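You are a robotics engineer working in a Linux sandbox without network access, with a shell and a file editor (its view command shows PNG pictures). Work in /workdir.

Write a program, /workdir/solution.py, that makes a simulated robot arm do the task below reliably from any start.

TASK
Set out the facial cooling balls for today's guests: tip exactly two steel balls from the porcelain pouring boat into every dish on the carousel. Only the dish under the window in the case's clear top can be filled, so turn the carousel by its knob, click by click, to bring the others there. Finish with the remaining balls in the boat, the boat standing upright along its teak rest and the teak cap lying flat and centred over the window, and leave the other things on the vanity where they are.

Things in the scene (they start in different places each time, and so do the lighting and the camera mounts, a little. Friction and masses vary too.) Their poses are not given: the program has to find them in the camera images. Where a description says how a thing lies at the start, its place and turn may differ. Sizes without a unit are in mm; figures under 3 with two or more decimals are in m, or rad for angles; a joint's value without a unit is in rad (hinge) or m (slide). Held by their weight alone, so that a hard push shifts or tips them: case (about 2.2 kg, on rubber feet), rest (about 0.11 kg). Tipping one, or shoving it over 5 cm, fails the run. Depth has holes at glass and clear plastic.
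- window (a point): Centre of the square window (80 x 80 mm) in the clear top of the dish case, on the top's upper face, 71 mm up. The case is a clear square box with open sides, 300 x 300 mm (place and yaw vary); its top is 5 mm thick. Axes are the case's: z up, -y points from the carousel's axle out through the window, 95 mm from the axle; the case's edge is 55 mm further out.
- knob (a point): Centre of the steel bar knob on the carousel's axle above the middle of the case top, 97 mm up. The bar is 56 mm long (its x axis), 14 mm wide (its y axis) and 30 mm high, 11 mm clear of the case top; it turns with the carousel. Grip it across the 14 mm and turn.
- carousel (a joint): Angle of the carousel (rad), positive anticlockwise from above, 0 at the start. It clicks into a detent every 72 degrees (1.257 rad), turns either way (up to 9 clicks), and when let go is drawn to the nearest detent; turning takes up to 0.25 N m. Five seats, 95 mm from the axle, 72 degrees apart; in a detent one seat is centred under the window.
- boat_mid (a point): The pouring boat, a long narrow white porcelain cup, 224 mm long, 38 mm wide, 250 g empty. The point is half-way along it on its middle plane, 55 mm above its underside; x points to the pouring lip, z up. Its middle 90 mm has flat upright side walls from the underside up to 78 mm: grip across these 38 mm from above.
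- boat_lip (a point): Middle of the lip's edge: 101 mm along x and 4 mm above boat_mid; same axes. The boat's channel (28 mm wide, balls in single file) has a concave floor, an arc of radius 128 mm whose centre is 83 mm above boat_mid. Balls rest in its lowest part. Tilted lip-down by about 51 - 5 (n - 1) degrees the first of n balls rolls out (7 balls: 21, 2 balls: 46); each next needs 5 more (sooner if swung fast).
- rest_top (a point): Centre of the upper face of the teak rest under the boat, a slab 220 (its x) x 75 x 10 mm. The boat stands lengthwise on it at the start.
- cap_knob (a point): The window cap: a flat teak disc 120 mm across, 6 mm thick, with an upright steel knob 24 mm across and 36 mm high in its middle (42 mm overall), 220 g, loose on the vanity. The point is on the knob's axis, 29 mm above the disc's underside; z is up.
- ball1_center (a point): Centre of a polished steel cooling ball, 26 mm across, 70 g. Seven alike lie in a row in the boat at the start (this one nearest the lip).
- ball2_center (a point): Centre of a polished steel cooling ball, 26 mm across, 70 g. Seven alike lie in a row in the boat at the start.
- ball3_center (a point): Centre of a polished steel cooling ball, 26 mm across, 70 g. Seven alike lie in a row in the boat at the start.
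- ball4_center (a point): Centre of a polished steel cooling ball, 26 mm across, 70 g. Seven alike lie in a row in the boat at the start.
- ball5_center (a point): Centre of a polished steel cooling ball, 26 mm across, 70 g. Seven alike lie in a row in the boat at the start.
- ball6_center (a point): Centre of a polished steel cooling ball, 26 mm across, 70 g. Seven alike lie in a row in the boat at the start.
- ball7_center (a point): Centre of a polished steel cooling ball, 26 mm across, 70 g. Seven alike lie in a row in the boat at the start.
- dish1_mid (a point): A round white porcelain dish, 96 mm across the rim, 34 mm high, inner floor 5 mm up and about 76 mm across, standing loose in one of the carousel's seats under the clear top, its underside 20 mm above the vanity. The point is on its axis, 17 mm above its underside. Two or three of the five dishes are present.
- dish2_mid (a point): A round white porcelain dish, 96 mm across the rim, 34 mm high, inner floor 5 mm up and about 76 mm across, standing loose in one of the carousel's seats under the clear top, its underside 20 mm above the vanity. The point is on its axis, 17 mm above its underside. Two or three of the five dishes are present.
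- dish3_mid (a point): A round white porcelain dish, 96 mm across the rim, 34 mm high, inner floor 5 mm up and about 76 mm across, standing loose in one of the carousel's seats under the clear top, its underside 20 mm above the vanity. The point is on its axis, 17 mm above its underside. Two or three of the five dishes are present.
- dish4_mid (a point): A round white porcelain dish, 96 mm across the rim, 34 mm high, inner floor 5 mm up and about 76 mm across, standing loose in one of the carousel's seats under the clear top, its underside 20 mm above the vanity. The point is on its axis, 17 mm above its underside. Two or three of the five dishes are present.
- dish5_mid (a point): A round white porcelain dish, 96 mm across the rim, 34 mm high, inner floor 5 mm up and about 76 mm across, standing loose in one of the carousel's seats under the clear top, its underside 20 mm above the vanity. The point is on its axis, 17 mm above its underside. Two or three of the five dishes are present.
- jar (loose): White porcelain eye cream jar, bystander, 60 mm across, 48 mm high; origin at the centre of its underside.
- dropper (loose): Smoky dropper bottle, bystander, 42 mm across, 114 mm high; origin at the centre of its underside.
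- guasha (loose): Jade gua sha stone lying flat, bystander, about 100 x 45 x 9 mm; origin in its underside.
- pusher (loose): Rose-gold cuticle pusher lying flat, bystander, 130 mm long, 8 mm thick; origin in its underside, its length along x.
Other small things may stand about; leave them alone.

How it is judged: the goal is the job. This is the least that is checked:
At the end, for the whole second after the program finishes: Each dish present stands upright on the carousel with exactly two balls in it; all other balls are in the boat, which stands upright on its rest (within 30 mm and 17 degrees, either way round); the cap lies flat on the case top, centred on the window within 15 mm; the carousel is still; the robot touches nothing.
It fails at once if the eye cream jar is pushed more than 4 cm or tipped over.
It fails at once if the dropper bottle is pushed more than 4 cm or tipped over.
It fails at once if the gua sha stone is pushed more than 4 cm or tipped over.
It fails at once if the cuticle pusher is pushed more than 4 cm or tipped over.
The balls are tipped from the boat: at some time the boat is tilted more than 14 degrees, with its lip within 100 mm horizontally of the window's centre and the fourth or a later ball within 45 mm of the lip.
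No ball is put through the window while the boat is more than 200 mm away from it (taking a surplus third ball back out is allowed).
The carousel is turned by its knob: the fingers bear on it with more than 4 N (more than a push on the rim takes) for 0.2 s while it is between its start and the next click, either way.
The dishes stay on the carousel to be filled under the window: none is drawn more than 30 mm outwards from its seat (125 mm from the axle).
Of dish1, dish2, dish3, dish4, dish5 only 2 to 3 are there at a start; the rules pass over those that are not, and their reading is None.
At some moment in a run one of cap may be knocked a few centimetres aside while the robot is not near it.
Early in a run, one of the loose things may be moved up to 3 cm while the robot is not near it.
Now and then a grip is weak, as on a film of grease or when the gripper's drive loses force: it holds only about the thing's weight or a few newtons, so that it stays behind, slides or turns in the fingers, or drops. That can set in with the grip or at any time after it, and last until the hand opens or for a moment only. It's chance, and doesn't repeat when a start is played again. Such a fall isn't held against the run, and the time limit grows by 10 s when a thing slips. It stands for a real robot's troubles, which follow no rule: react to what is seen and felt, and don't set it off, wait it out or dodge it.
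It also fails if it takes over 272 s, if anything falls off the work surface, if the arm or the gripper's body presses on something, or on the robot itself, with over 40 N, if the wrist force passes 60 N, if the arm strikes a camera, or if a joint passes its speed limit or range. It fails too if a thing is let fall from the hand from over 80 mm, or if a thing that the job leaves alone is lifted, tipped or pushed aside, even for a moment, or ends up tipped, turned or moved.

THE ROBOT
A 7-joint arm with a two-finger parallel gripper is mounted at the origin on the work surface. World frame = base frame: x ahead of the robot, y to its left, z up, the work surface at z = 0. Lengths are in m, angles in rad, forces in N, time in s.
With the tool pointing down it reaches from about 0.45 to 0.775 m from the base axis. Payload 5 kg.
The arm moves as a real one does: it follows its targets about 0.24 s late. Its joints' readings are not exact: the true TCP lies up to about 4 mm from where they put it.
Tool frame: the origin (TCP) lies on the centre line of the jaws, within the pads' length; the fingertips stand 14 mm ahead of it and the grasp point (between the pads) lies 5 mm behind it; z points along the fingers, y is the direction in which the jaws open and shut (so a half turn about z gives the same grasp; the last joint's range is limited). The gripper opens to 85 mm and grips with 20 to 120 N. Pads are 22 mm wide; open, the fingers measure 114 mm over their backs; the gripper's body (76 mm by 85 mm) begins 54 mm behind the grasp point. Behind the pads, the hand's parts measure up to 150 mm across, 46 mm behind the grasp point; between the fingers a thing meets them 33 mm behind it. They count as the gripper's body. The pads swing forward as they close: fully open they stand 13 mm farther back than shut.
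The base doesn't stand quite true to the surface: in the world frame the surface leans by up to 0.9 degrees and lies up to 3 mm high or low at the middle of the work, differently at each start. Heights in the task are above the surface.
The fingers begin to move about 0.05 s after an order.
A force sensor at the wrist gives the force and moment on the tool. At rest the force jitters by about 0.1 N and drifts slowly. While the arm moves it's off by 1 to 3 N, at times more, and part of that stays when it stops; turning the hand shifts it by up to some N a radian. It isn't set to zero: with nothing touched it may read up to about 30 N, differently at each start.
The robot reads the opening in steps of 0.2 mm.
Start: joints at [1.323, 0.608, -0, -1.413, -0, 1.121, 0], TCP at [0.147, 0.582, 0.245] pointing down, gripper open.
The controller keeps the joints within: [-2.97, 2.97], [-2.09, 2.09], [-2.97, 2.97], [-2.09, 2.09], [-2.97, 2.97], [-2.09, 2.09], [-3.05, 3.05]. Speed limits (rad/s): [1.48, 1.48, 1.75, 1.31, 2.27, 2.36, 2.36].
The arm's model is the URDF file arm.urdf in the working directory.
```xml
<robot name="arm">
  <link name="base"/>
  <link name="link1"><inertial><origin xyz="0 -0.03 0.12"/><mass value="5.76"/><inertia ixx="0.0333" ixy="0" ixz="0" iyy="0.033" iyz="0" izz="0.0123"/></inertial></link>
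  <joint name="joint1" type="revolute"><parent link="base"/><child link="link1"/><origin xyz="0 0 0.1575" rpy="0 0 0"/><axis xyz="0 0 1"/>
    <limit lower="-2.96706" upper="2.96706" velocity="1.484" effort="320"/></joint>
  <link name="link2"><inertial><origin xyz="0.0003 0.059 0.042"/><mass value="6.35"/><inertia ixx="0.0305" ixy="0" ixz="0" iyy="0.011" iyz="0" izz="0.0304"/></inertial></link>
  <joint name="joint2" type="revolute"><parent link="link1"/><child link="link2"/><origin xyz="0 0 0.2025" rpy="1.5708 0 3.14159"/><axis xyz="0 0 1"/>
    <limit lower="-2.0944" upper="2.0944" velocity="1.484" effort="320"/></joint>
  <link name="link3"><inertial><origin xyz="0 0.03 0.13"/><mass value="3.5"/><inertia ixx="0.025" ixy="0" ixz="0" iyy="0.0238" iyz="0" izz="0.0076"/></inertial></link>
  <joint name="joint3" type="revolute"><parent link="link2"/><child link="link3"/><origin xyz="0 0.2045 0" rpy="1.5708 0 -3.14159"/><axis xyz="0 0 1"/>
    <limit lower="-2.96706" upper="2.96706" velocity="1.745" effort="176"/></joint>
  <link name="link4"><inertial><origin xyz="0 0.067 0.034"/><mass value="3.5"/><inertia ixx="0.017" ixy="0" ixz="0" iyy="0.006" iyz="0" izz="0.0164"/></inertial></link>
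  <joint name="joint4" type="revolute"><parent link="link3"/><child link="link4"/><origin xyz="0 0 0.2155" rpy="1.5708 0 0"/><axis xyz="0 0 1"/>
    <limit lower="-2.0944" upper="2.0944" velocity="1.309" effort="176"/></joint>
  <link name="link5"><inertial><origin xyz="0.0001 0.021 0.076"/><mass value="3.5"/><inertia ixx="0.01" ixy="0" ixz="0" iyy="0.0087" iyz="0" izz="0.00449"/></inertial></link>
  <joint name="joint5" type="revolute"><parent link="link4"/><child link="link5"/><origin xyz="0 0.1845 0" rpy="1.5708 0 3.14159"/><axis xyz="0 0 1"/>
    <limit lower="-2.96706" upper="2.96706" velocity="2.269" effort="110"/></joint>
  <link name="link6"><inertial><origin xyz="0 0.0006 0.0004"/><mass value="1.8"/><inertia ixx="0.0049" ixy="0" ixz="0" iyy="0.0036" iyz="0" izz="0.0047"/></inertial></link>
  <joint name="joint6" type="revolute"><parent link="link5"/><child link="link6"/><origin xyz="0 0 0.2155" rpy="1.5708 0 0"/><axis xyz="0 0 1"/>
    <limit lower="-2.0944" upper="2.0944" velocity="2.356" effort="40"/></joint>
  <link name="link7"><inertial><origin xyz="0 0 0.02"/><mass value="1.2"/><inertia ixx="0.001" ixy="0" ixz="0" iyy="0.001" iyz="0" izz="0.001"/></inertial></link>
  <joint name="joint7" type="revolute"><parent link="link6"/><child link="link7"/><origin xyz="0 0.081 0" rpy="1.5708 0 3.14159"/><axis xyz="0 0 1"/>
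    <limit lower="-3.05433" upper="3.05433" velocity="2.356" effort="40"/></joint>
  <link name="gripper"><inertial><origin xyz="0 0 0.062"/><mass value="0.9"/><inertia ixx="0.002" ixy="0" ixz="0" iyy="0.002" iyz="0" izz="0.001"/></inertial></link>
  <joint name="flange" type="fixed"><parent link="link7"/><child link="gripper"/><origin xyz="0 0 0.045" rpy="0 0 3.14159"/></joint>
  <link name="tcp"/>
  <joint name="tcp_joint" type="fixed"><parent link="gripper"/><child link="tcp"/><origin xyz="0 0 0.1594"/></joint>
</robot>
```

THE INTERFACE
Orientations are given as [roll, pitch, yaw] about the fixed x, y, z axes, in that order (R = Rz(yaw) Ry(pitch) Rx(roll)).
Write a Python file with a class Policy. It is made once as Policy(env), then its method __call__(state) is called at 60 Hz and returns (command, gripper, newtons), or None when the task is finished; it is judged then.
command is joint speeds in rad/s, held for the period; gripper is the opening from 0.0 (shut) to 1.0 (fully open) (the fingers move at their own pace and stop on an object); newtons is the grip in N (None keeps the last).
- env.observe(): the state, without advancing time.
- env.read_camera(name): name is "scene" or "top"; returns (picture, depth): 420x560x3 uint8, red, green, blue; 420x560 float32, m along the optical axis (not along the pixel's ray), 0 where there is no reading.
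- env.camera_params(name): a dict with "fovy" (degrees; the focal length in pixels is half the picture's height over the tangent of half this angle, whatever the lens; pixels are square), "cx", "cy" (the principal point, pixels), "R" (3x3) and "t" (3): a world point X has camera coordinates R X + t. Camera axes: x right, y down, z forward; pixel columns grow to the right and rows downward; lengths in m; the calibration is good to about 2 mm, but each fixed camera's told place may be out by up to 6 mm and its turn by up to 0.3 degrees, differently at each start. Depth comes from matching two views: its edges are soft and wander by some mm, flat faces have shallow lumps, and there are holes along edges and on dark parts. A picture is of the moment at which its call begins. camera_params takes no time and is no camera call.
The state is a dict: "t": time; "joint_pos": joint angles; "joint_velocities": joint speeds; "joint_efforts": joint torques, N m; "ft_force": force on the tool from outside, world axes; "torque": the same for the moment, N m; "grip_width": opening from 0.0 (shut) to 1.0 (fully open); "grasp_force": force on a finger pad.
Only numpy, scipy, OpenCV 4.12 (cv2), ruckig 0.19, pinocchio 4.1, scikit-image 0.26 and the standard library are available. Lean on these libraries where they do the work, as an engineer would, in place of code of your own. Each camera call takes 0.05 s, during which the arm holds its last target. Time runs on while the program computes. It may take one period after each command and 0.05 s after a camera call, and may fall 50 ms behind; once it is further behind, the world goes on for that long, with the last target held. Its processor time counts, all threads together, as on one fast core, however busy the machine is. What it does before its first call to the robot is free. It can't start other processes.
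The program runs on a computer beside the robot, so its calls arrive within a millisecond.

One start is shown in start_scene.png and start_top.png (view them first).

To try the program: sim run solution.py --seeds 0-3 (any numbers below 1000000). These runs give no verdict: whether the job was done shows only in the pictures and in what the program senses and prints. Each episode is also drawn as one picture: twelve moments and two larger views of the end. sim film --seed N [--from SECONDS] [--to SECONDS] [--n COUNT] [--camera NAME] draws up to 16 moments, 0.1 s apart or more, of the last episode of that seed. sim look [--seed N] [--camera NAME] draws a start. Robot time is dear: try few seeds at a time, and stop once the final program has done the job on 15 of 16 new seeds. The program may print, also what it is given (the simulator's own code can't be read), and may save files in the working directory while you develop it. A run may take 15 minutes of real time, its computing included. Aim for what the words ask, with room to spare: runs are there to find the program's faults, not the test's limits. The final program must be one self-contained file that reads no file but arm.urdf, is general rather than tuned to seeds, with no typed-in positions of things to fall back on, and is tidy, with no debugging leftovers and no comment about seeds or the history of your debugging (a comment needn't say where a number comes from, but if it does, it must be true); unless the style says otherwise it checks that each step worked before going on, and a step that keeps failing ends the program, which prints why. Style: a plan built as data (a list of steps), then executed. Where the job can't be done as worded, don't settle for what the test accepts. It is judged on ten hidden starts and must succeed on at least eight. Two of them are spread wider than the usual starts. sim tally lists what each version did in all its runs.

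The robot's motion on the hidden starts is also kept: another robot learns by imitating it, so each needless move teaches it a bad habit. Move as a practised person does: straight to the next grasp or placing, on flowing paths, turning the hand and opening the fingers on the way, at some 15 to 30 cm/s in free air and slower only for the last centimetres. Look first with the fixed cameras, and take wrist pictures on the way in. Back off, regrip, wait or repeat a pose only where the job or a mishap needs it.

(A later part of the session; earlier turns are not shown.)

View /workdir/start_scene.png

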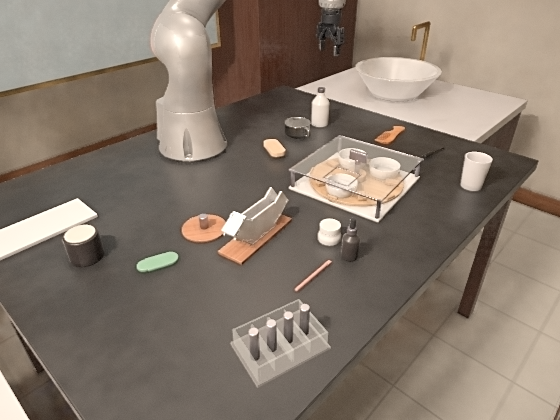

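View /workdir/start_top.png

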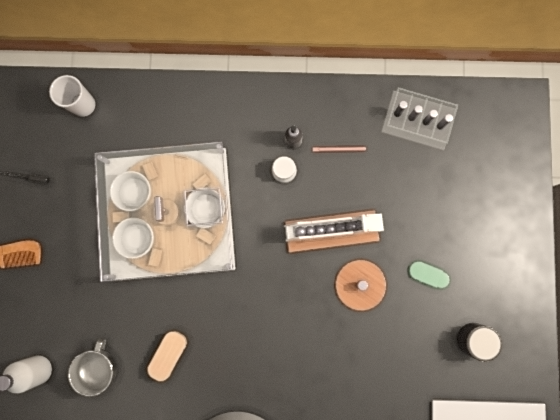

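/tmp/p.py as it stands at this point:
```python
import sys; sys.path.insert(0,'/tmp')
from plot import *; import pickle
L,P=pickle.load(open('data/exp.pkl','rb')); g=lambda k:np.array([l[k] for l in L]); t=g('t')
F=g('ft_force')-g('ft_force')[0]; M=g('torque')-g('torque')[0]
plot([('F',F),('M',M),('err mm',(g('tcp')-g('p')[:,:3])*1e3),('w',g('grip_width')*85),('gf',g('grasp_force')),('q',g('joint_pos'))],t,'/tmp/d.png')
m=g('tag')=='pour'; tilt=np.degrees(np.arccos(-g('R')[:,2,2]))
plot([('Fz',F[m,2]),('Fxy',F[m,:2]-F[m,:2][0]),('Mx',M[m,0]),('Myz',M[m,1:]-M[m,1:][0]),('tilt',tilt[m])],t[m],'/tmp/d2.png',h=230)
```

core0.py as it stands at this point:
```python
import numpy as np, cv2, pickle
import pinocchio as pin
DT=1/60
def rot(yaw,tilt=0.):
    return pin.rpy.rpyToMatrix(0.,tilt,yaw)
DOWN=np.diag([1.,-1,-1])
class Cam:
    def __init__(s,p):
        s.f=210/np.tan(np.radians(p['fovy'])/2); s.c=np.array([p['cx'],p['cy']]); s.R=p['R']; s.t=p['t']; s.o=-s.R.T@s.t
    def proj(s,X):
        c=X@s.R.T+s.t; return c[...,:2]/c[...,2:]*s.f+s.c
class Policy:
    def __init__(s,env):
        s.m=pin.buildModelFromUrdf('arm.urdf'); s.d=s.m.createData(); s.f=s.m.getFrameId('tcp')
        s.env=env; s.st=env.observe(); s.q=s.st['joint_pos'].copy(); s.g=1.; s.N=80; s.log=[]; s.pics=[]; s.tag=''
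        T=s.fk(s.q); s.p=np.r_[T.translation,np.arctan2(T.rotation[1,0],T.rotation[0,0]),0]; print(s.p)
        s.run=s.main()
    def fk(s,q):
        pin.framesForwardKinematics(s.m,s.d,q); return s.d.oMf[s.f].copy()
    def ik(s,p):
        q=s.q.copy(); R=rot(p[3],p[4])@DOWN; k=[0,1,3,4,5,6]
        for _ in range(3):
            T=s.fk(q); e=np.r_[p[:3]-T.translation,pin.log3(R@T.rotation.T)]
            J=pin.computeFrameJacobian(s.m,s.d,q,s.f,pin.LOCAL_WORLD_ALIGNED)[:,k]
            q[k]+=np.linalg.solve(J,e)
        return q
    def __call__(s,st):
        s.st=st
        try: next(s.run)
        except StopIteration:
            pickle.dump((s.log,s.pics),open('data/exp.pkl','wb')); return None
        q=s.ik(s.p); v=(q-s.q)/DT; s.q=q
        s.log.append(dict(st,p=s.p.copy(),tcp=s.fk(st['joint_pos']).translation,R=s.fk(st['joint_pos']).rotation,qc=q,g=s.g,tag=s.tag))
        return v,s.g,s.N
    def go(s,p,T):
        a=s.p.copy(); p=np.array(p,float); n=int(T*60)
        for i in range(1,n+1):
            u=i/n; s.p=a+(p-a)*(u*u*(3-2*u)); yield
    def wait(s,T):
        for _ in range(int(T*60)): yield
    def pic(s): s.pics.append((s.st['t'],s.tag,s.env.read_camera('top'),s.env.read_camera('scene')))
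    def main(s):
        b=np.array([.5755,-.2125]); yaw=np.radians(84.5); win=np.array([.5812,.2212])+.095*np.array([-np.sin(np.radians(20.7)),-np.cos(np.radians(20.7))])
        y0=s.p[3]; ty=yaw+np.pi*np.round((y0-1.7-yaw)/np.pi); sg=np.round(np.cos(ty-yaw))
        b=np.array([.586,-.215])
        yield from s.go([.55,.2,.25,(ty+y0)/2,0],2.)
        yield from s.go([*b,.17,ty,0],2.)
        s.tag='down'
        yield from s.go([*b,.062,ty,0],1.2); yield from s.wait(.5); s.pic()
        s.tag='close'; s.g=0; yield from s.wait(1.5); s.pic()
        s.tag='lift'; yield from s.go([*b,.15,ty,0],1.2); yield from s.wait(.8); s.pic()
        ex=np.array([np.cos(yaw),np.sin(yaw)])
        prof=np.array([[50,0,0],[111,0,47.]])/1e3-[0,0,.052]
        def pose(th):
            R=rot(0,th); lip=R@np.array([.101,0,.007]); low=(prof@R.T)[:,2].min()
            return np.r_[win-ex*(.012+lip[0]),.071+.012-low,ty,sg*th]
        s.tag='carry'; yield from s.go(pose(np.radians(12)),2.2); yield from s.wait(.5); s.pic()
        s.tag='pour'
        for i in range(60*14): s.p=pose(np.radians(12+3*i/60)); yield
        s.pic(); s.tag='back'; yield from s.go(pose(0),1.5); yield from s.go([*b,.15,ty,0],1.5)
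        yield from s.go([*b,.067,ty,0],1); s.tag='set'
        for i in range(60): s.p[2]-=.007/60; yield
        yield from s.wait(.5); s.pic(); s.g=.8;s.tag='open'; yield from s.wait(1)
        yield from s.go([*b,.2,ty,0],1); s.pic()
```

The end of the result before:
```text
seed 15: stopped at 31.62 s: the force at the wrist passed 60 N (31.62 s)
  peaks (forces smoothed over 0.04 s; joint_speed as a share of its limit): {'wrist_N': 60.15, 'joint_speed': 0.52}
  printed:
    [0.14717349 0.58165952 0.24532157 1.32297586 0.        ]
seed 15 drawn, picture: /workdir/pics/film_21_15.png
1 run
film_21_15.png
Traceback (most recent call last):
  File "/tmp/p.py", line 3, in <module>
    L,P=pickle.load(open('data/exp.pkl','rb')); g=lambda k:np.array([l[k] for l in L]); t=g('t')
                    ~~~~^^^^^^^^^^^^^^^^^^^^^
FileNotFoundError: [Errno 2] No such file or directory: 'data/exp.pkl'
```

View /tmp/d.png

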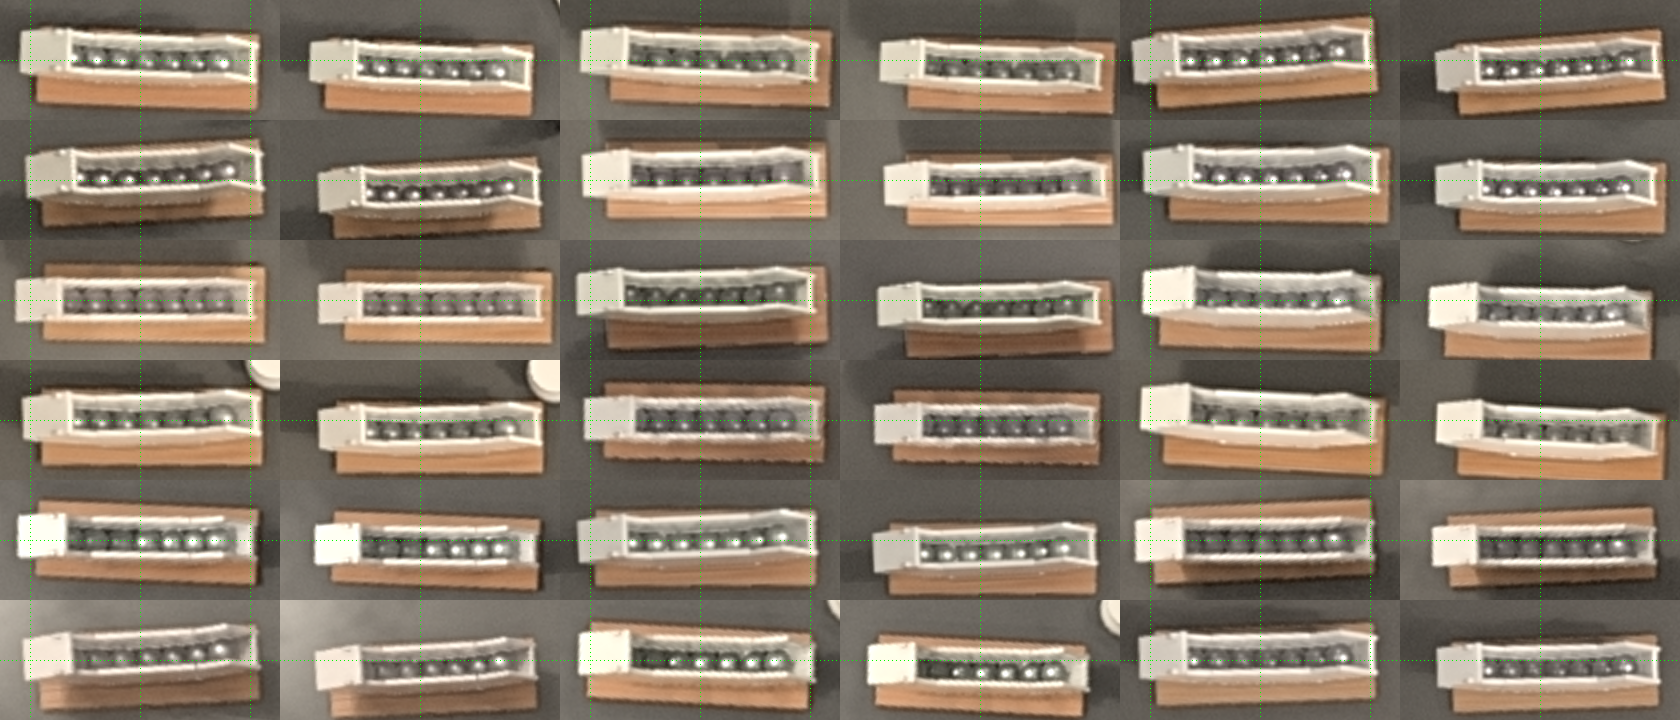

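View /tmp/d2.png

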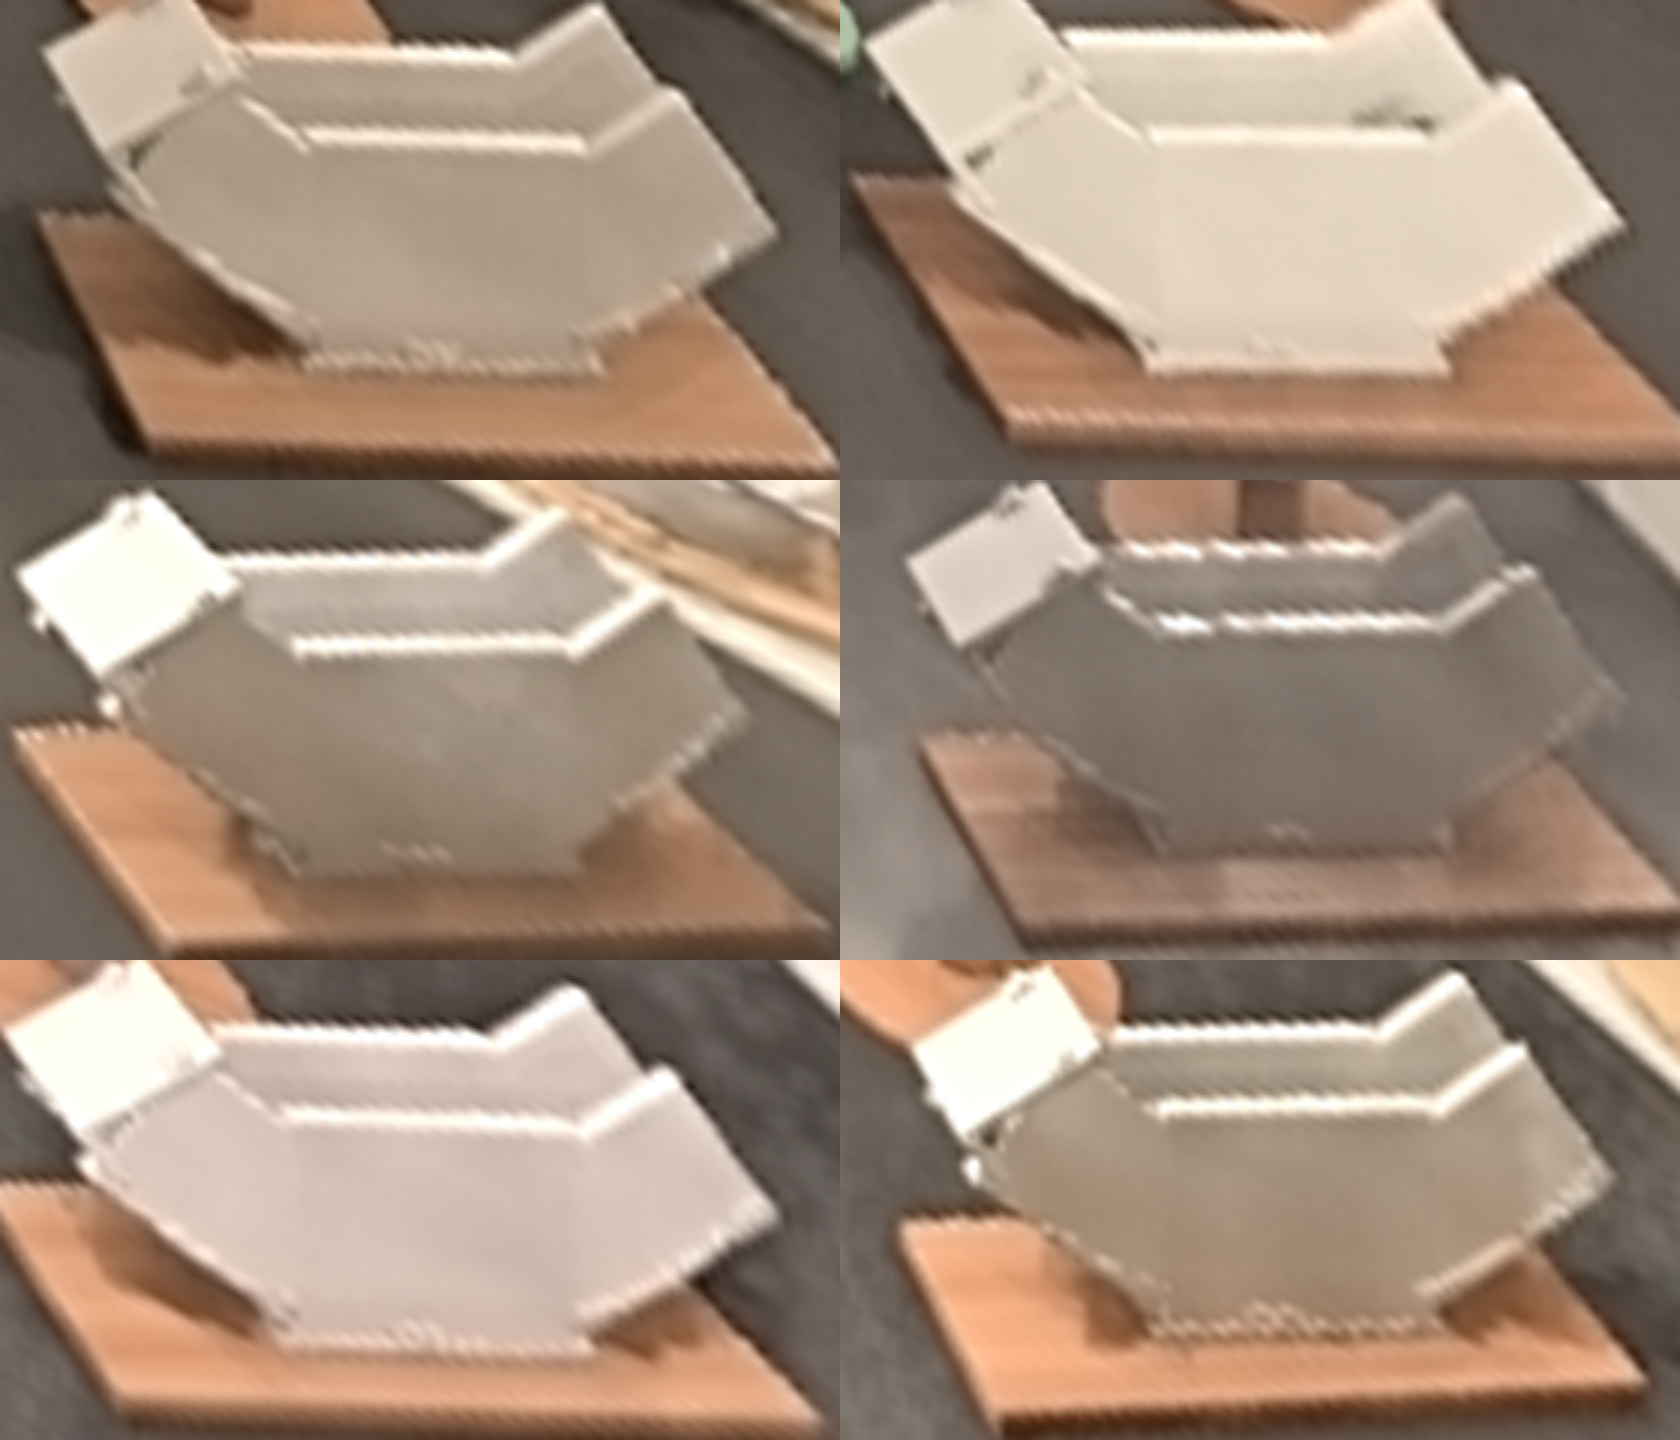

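View /workdir/pics/film_21_15.png

```bash
cd /workdir; python - <<'E'
s=open('core0.py').read()
s=s.replace("for i in range(60): s.p[2]-=.007/60; yield","f0=s.st['ft_force'][2]\n        for i in range(120):\n            s.p[2]-=.007/60; yield\n            if s.st['ft_force'][2]>f0+2.5: break\n        s.p[2]=s.fk(s.st['joint_pos']).translation[2]; pickle.dump((s.log,s.pics),open('data/exp.pkl','wb'))")
s=s.replace("s.tag='back';","pickle.dump((s.log,s.pics),open('data/exp.pkl','wb')); s.tag='back';")
open('core0.py','w').write(s)
E
sim run core0.py --seeds 15; python /tmp/p.py
```

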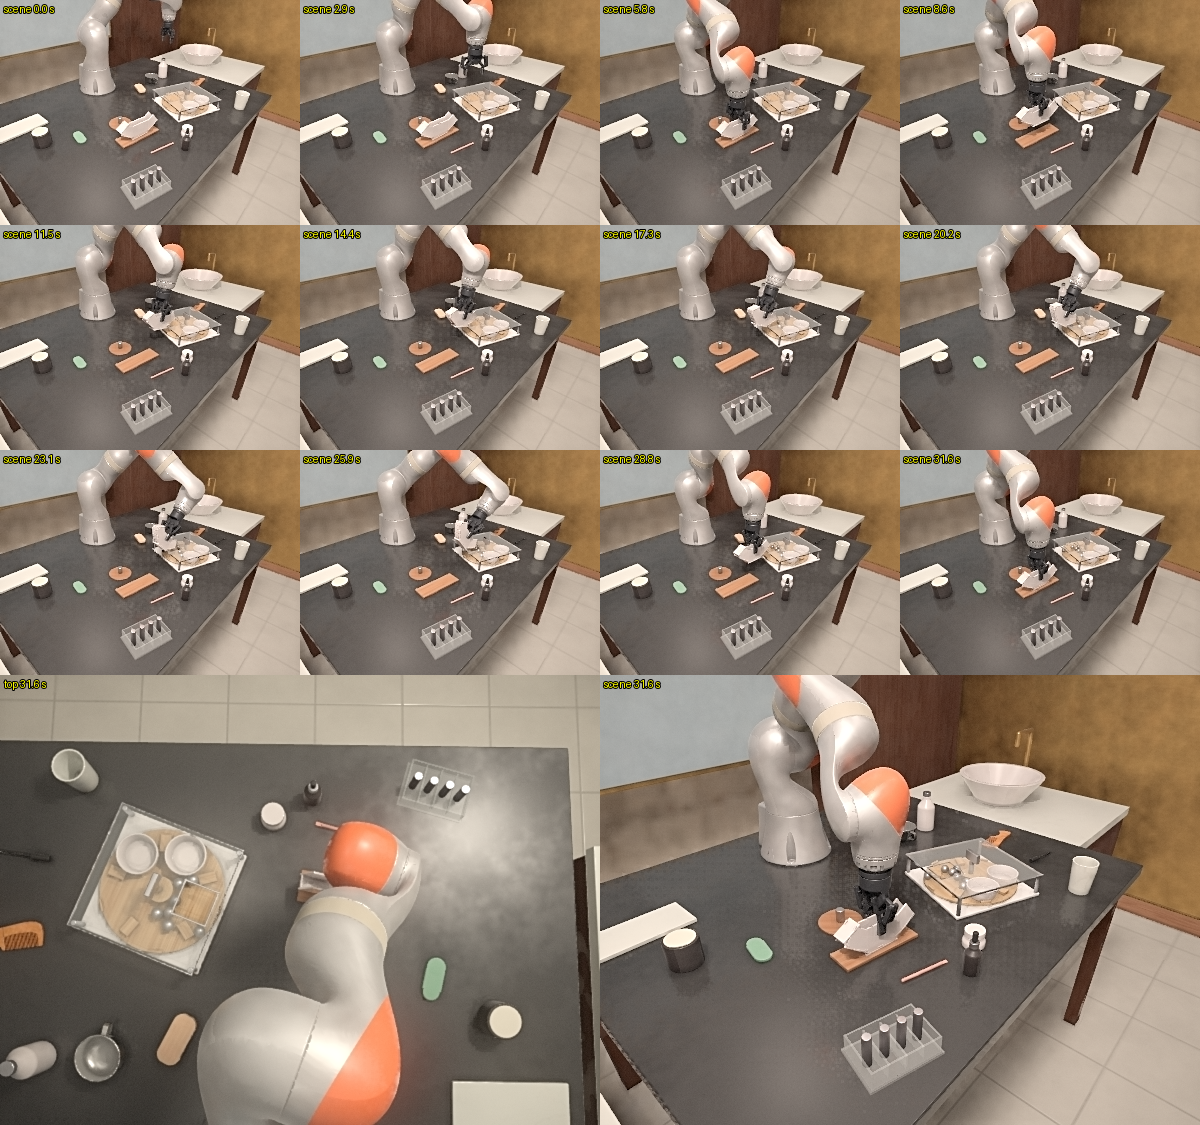

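```text
seed 15: ran (35.18 s)
  peaks (forces smoothed over 0.04 s; joint_speed as a share of its limit): {'wrist_N': 13.73, 'joint_speed': 0.52}
  printed:
    [0.14717349 0.58165952 0.24532157 1.32297586 0.        ]
seed 15 drawn, picture: /workdir/pics/film_22_15.png
1 run
```

View /tmp/d.png

View /tmp/d2.png

```bash
cd /workdir; cp data/exp.pkl data/exp15.pkl; cat > /tmp/p2.py <<'E'
import pickle,cv2,numpy as np
L,P=pickle.load(open('data/exp.pkl','rb')); rows=[]
for t,tag,top,sc in P[1:5]:
    def col(d,a,b): 
        h=cv2.applyColorMap(np.clip((d-a)/(b-a)*255,0,255).astype(np.uint8),cv2.COLORMAP_TURBO); h[d==0]=0; return h
    r=[sc[0][100:280,200:400,::-1],col(sc[1],.9,1.5)[100:280,200:400],top[0][120:300,130:400,::-1]]
    rows.append(cv2.resize(np.hstack(r),None,fx=2.4,fy=2.4,interpolation=cv2.INTER_CUBIC))
cv2.imwrite('/tmp/d3.png',np.vstack(rows))
g=lambda k:np.array([l[k] for l in L]); t=g('t'); np.set_printoptions(precision=2,suppress=True,linewidth=160)
for tag in('close','set','open'):
  i=np.nonzero(g('tag')==tag)[0]
  i=i[:50:3] if tag=='close' else i[-60::3] if tag=='set' else i[:30:3]
  for j in i: print(tag,round(t[j],2),round(L[j]['grip_width']*85,1),round(L[j]['grasp_force'],1),L[j]['ft_force']-L[0]['ft_force'],round(L[j]['p'][2]*1e3,2),round(L[j]['tcp'][2]*1e3,2))
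# lag
qc=g('qc')[:300,0]; q=g('joint_pos')[:300,0]
from scipy.optimize import least_squares
def sim(p):
    x=np.interp(t[:300]-p[0],t[:300],qc)
    for tau in p[1:]:
        a=1-np.exp(-1/60/tau); y=x.copy()
        for i in range(1,len(x)): y[i]=y[i-1]+a*(x[i]-y[i-1])
        x=y
    return x-q
for p0 in([.1,.1],[.05,.1,.09]):
    r=least_squares(sim,p0,bounds=(1e-3,1)); print(r.x*1e3,np.abs(r.fun).max())
E
python /tmp/p2.py
```

View /tmp/d3.png

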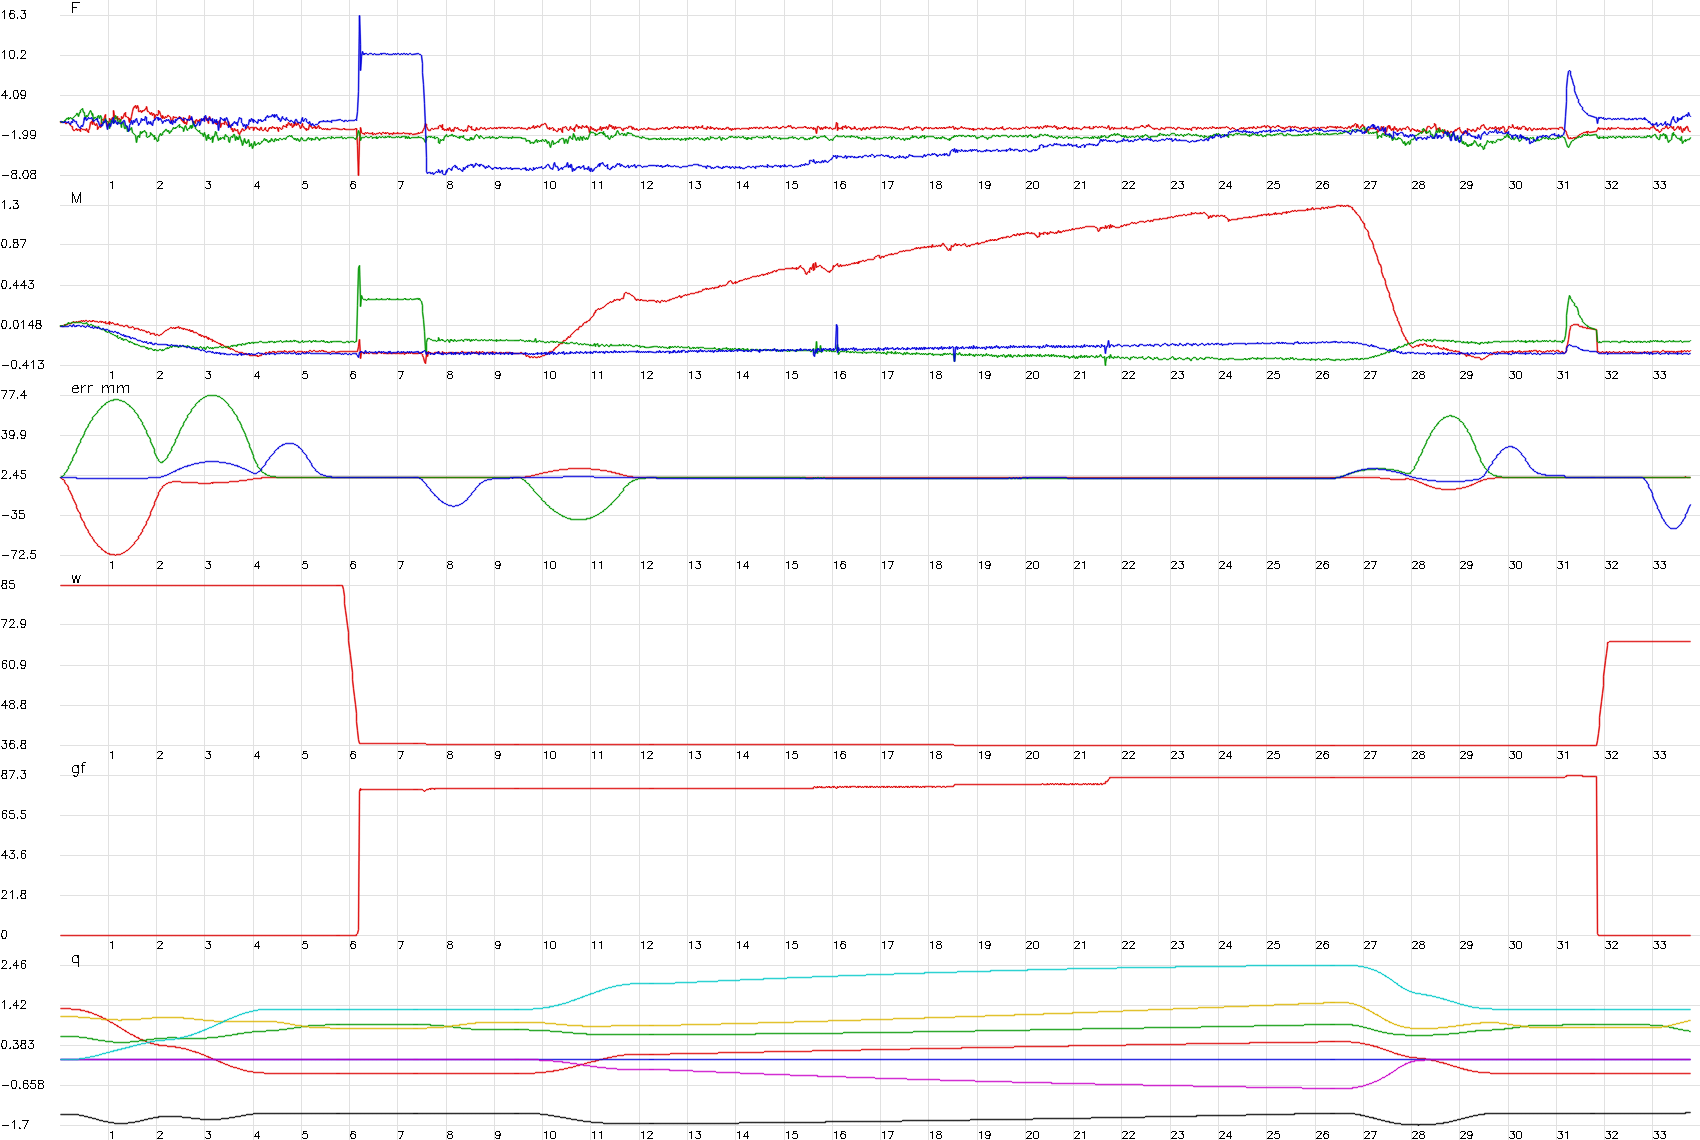

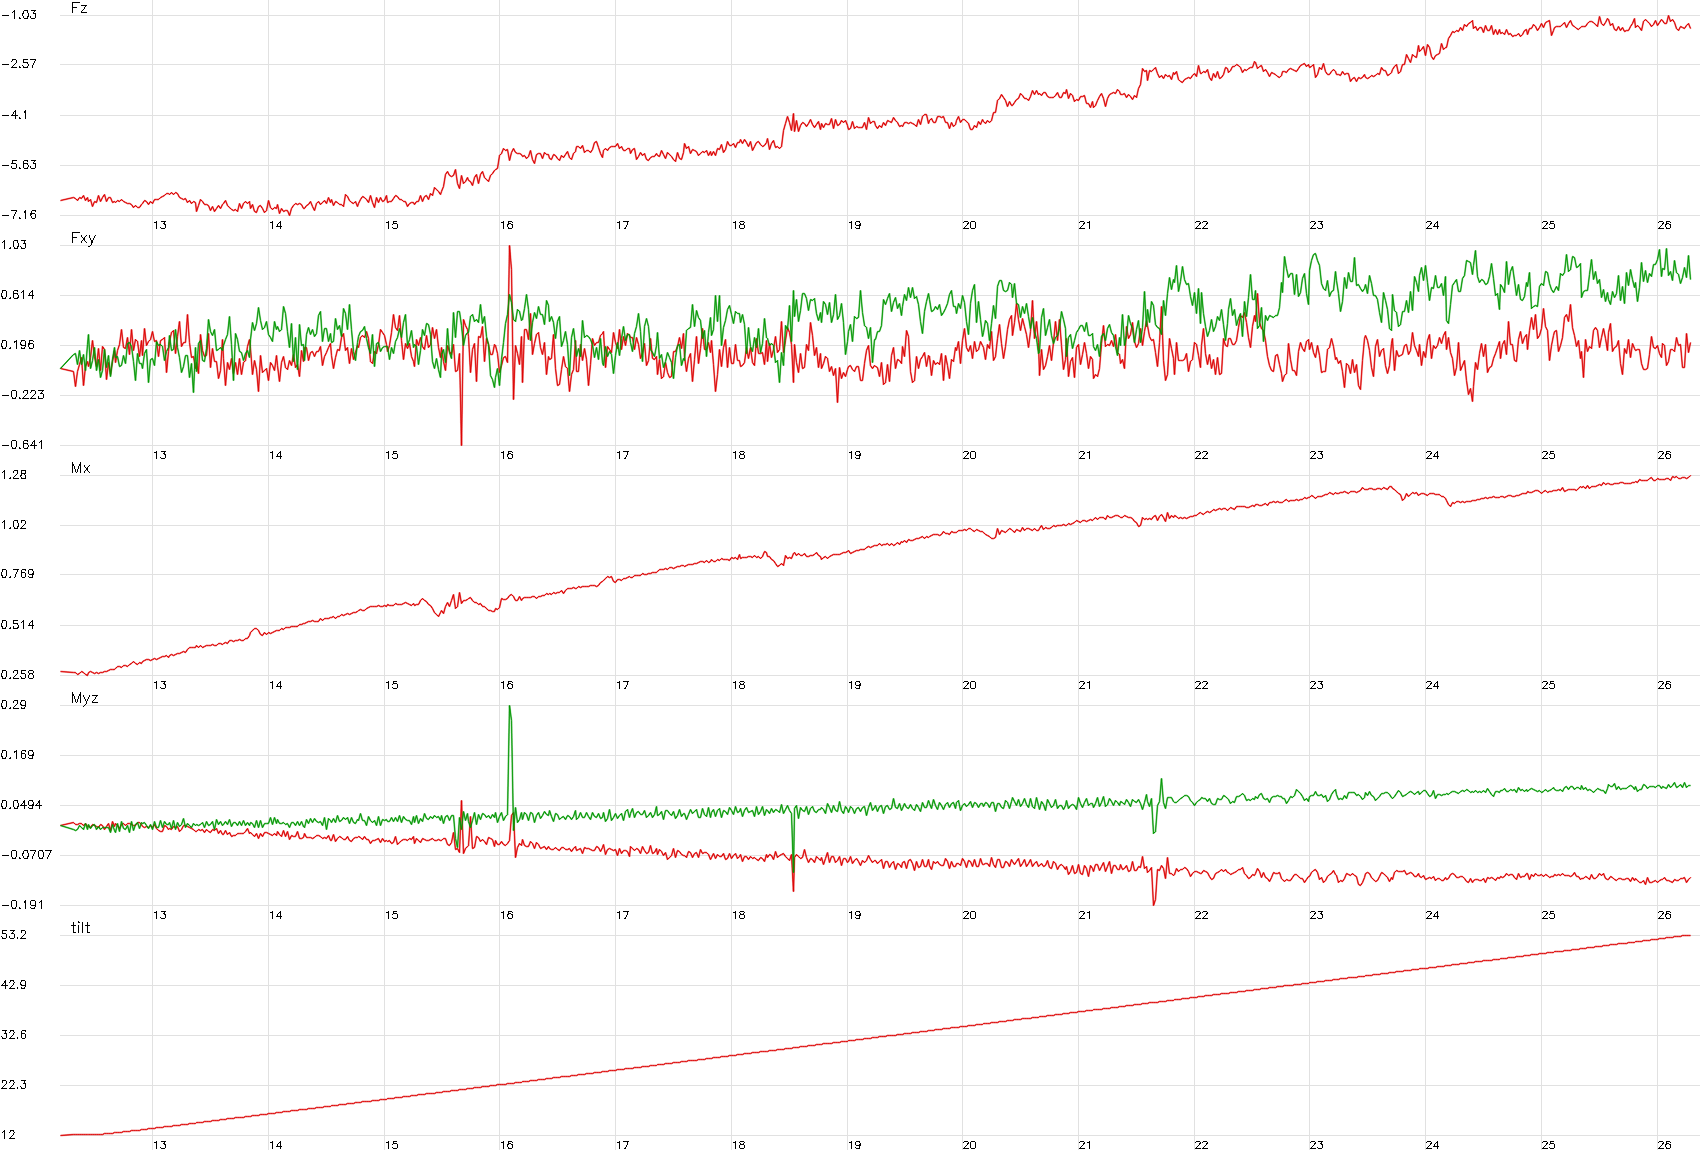

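```text
close 5.7 85.0 0.0 [-1.06 -2.33  0.21] 62.0 62.33
close 5.85 85.0 0.0 [-1.16 -2.46  0.18] 62.0 62.11
close 5.9 79.5 0.0 [-1.   -2.38  0.24] 62.0 62.06
close 5.95 72.9 0.0 [-1.14 -2.44  0.12] 62.0 62.05
close 6.0 65.9 0.0 [-1.13 -2.38  0.27] 62.0 62.02
close 6.05 58.7 0.0 [-1.13 -2.31  0.27] 62.0 62.01
close 6.1 51.3 0.0 [-1.13 -2.56  0.15] 62.0 62.02
close 6.15 43.8 0.0 [-0.97 -2.4   0.35] 62.0 62.01
close 6.2 37.1 78.4 [-2.47 -1.75 16.27] 62.0 62.16
close 6.25 37.1 79.3 [-1.59 -2.44  9.94] 62.0 62.33
close 6.3 37.1 79.3 [-1.84 -2.33 10.38] 62.0 62.36
close 6.35 37.1 79.3 [-1.73 -2.27 10.38] 62.0 62.35
close 6.4 37.1 79.3 [-1.7  -2.4  10.29] 62.0 62.34
close 6.45 37.1 79.3 [-1.83 -2.17 10.37] 62.0 62.34
close 6.5 37.1 79.3 [-1.93 -2.31 10.33] 62.0 62.34
close 6.55 37.1 79.3 [-1.77 -2.47 10.31] 62.0 62.36
close 6.6 37.1 79.3 [-1.72 -2.31 10.31] 62.0 62.35
set 30.68 36.8 86.0 [-1.16 -2.69 -2.29] 64.9 68.17
set 30.73 36.8 86.0 [-1.1  -2.44 -2.09] 64.55 67.32
set 30.78 36.8 86.0 [-1.1  -2.39 -2.17] 64.2 66.63
set 30.83 36.8 86.0 [-0.99 -2.65 -2.35] 63.85 66.02
set 30.88 36.8 86.0 [-0.95 -2.54 -2.04] 63.5 65.51
set 30.93 36.8 86.0 [-1.02 -2.58 -1.94] 63.15 65.04
set 30.98 36.8 86.0 [-0.93 -2.51 -2.11] 62.8 64.64
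set 31.03 36.8 86.0 [-1.09 -2.46 -1.99] 62.45 64.23
set 31.08 36.8 86.0 [-0.85 -2.33 -2.18] 62.1 63.85
set 31.13 36.8 86.0 [-0.95 -2.26 -2.01] 61.75 63.46
set 31.18 36.8 86.3 [-1.36 -2.79  0.79] 63.11 63.11
set 31.23 36.8 87.2 [-2.12 -3.78  6.69] 63.11 62.9
set 31.28 36.8 87.3 [-2.54 -3.31  7.64] 63.11 62.84
set 31.33 36.8 87.2 [-2.55 -2.85  6.27] 63.11 62.87
set 31.38 36.8 87.2 [-2.38 -2.67  4.75] 63.11 62.93
set 31.43 36.8 87.1 [-2.17 -2.3   3.57] 63.11 62.96
set 31.48 36.8 86.9 [-1.99 -2.2   2.79] 63.11 62.99
set 31.53 36.8 86.8 [-1.71 -2.16  2.17] 63.11 63.02
set 31.58 36.8 86.7 [-1.58 -2.05  1.6 ] 63.11 63.05
set 31.63 36.8 86.6 [-1.76 -1.99  1.31] 63.11 63.06
open 31.68 36.8 86.5 [-1.54 -2.07  1.03] 63.11 63.07
open 31.83 36.8 86.5 [-1.46 -1.88  0.7 ] 63.11 63.08
open 31.88 42.7 0.0 [-1.09 -2.24  0.62] 63.11 63.08
open 31.93 49.9 0.0 [-1.01 -2.31  0.64] 63.11 63.11
open 31.98 57.3 0.0 [-1.17 -2.48  0.56] 63.11 63.09
open 32.03 64.5 0.0 [-1.13 -2.3   0.38] 63.11 63.1
open 32.08 67.8 0.0 [-0.86 -2.28  0.5 ] 63.11 63.11
open 32.13 68.0 0.0 [-0.9  -2.41  0.35] 63.11 63.11
open 32.18 68.0 0.0 [-1.01 -2.27  0.46] 63.11 63.12
open 32.23 68.0 0.0 [-1.02 -2.35  0.58] 63.11 63.11
[115.32 146.58] 0.00111167252263783
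[ 72.29 128.21  69.01] 0.0001834283739237108
```

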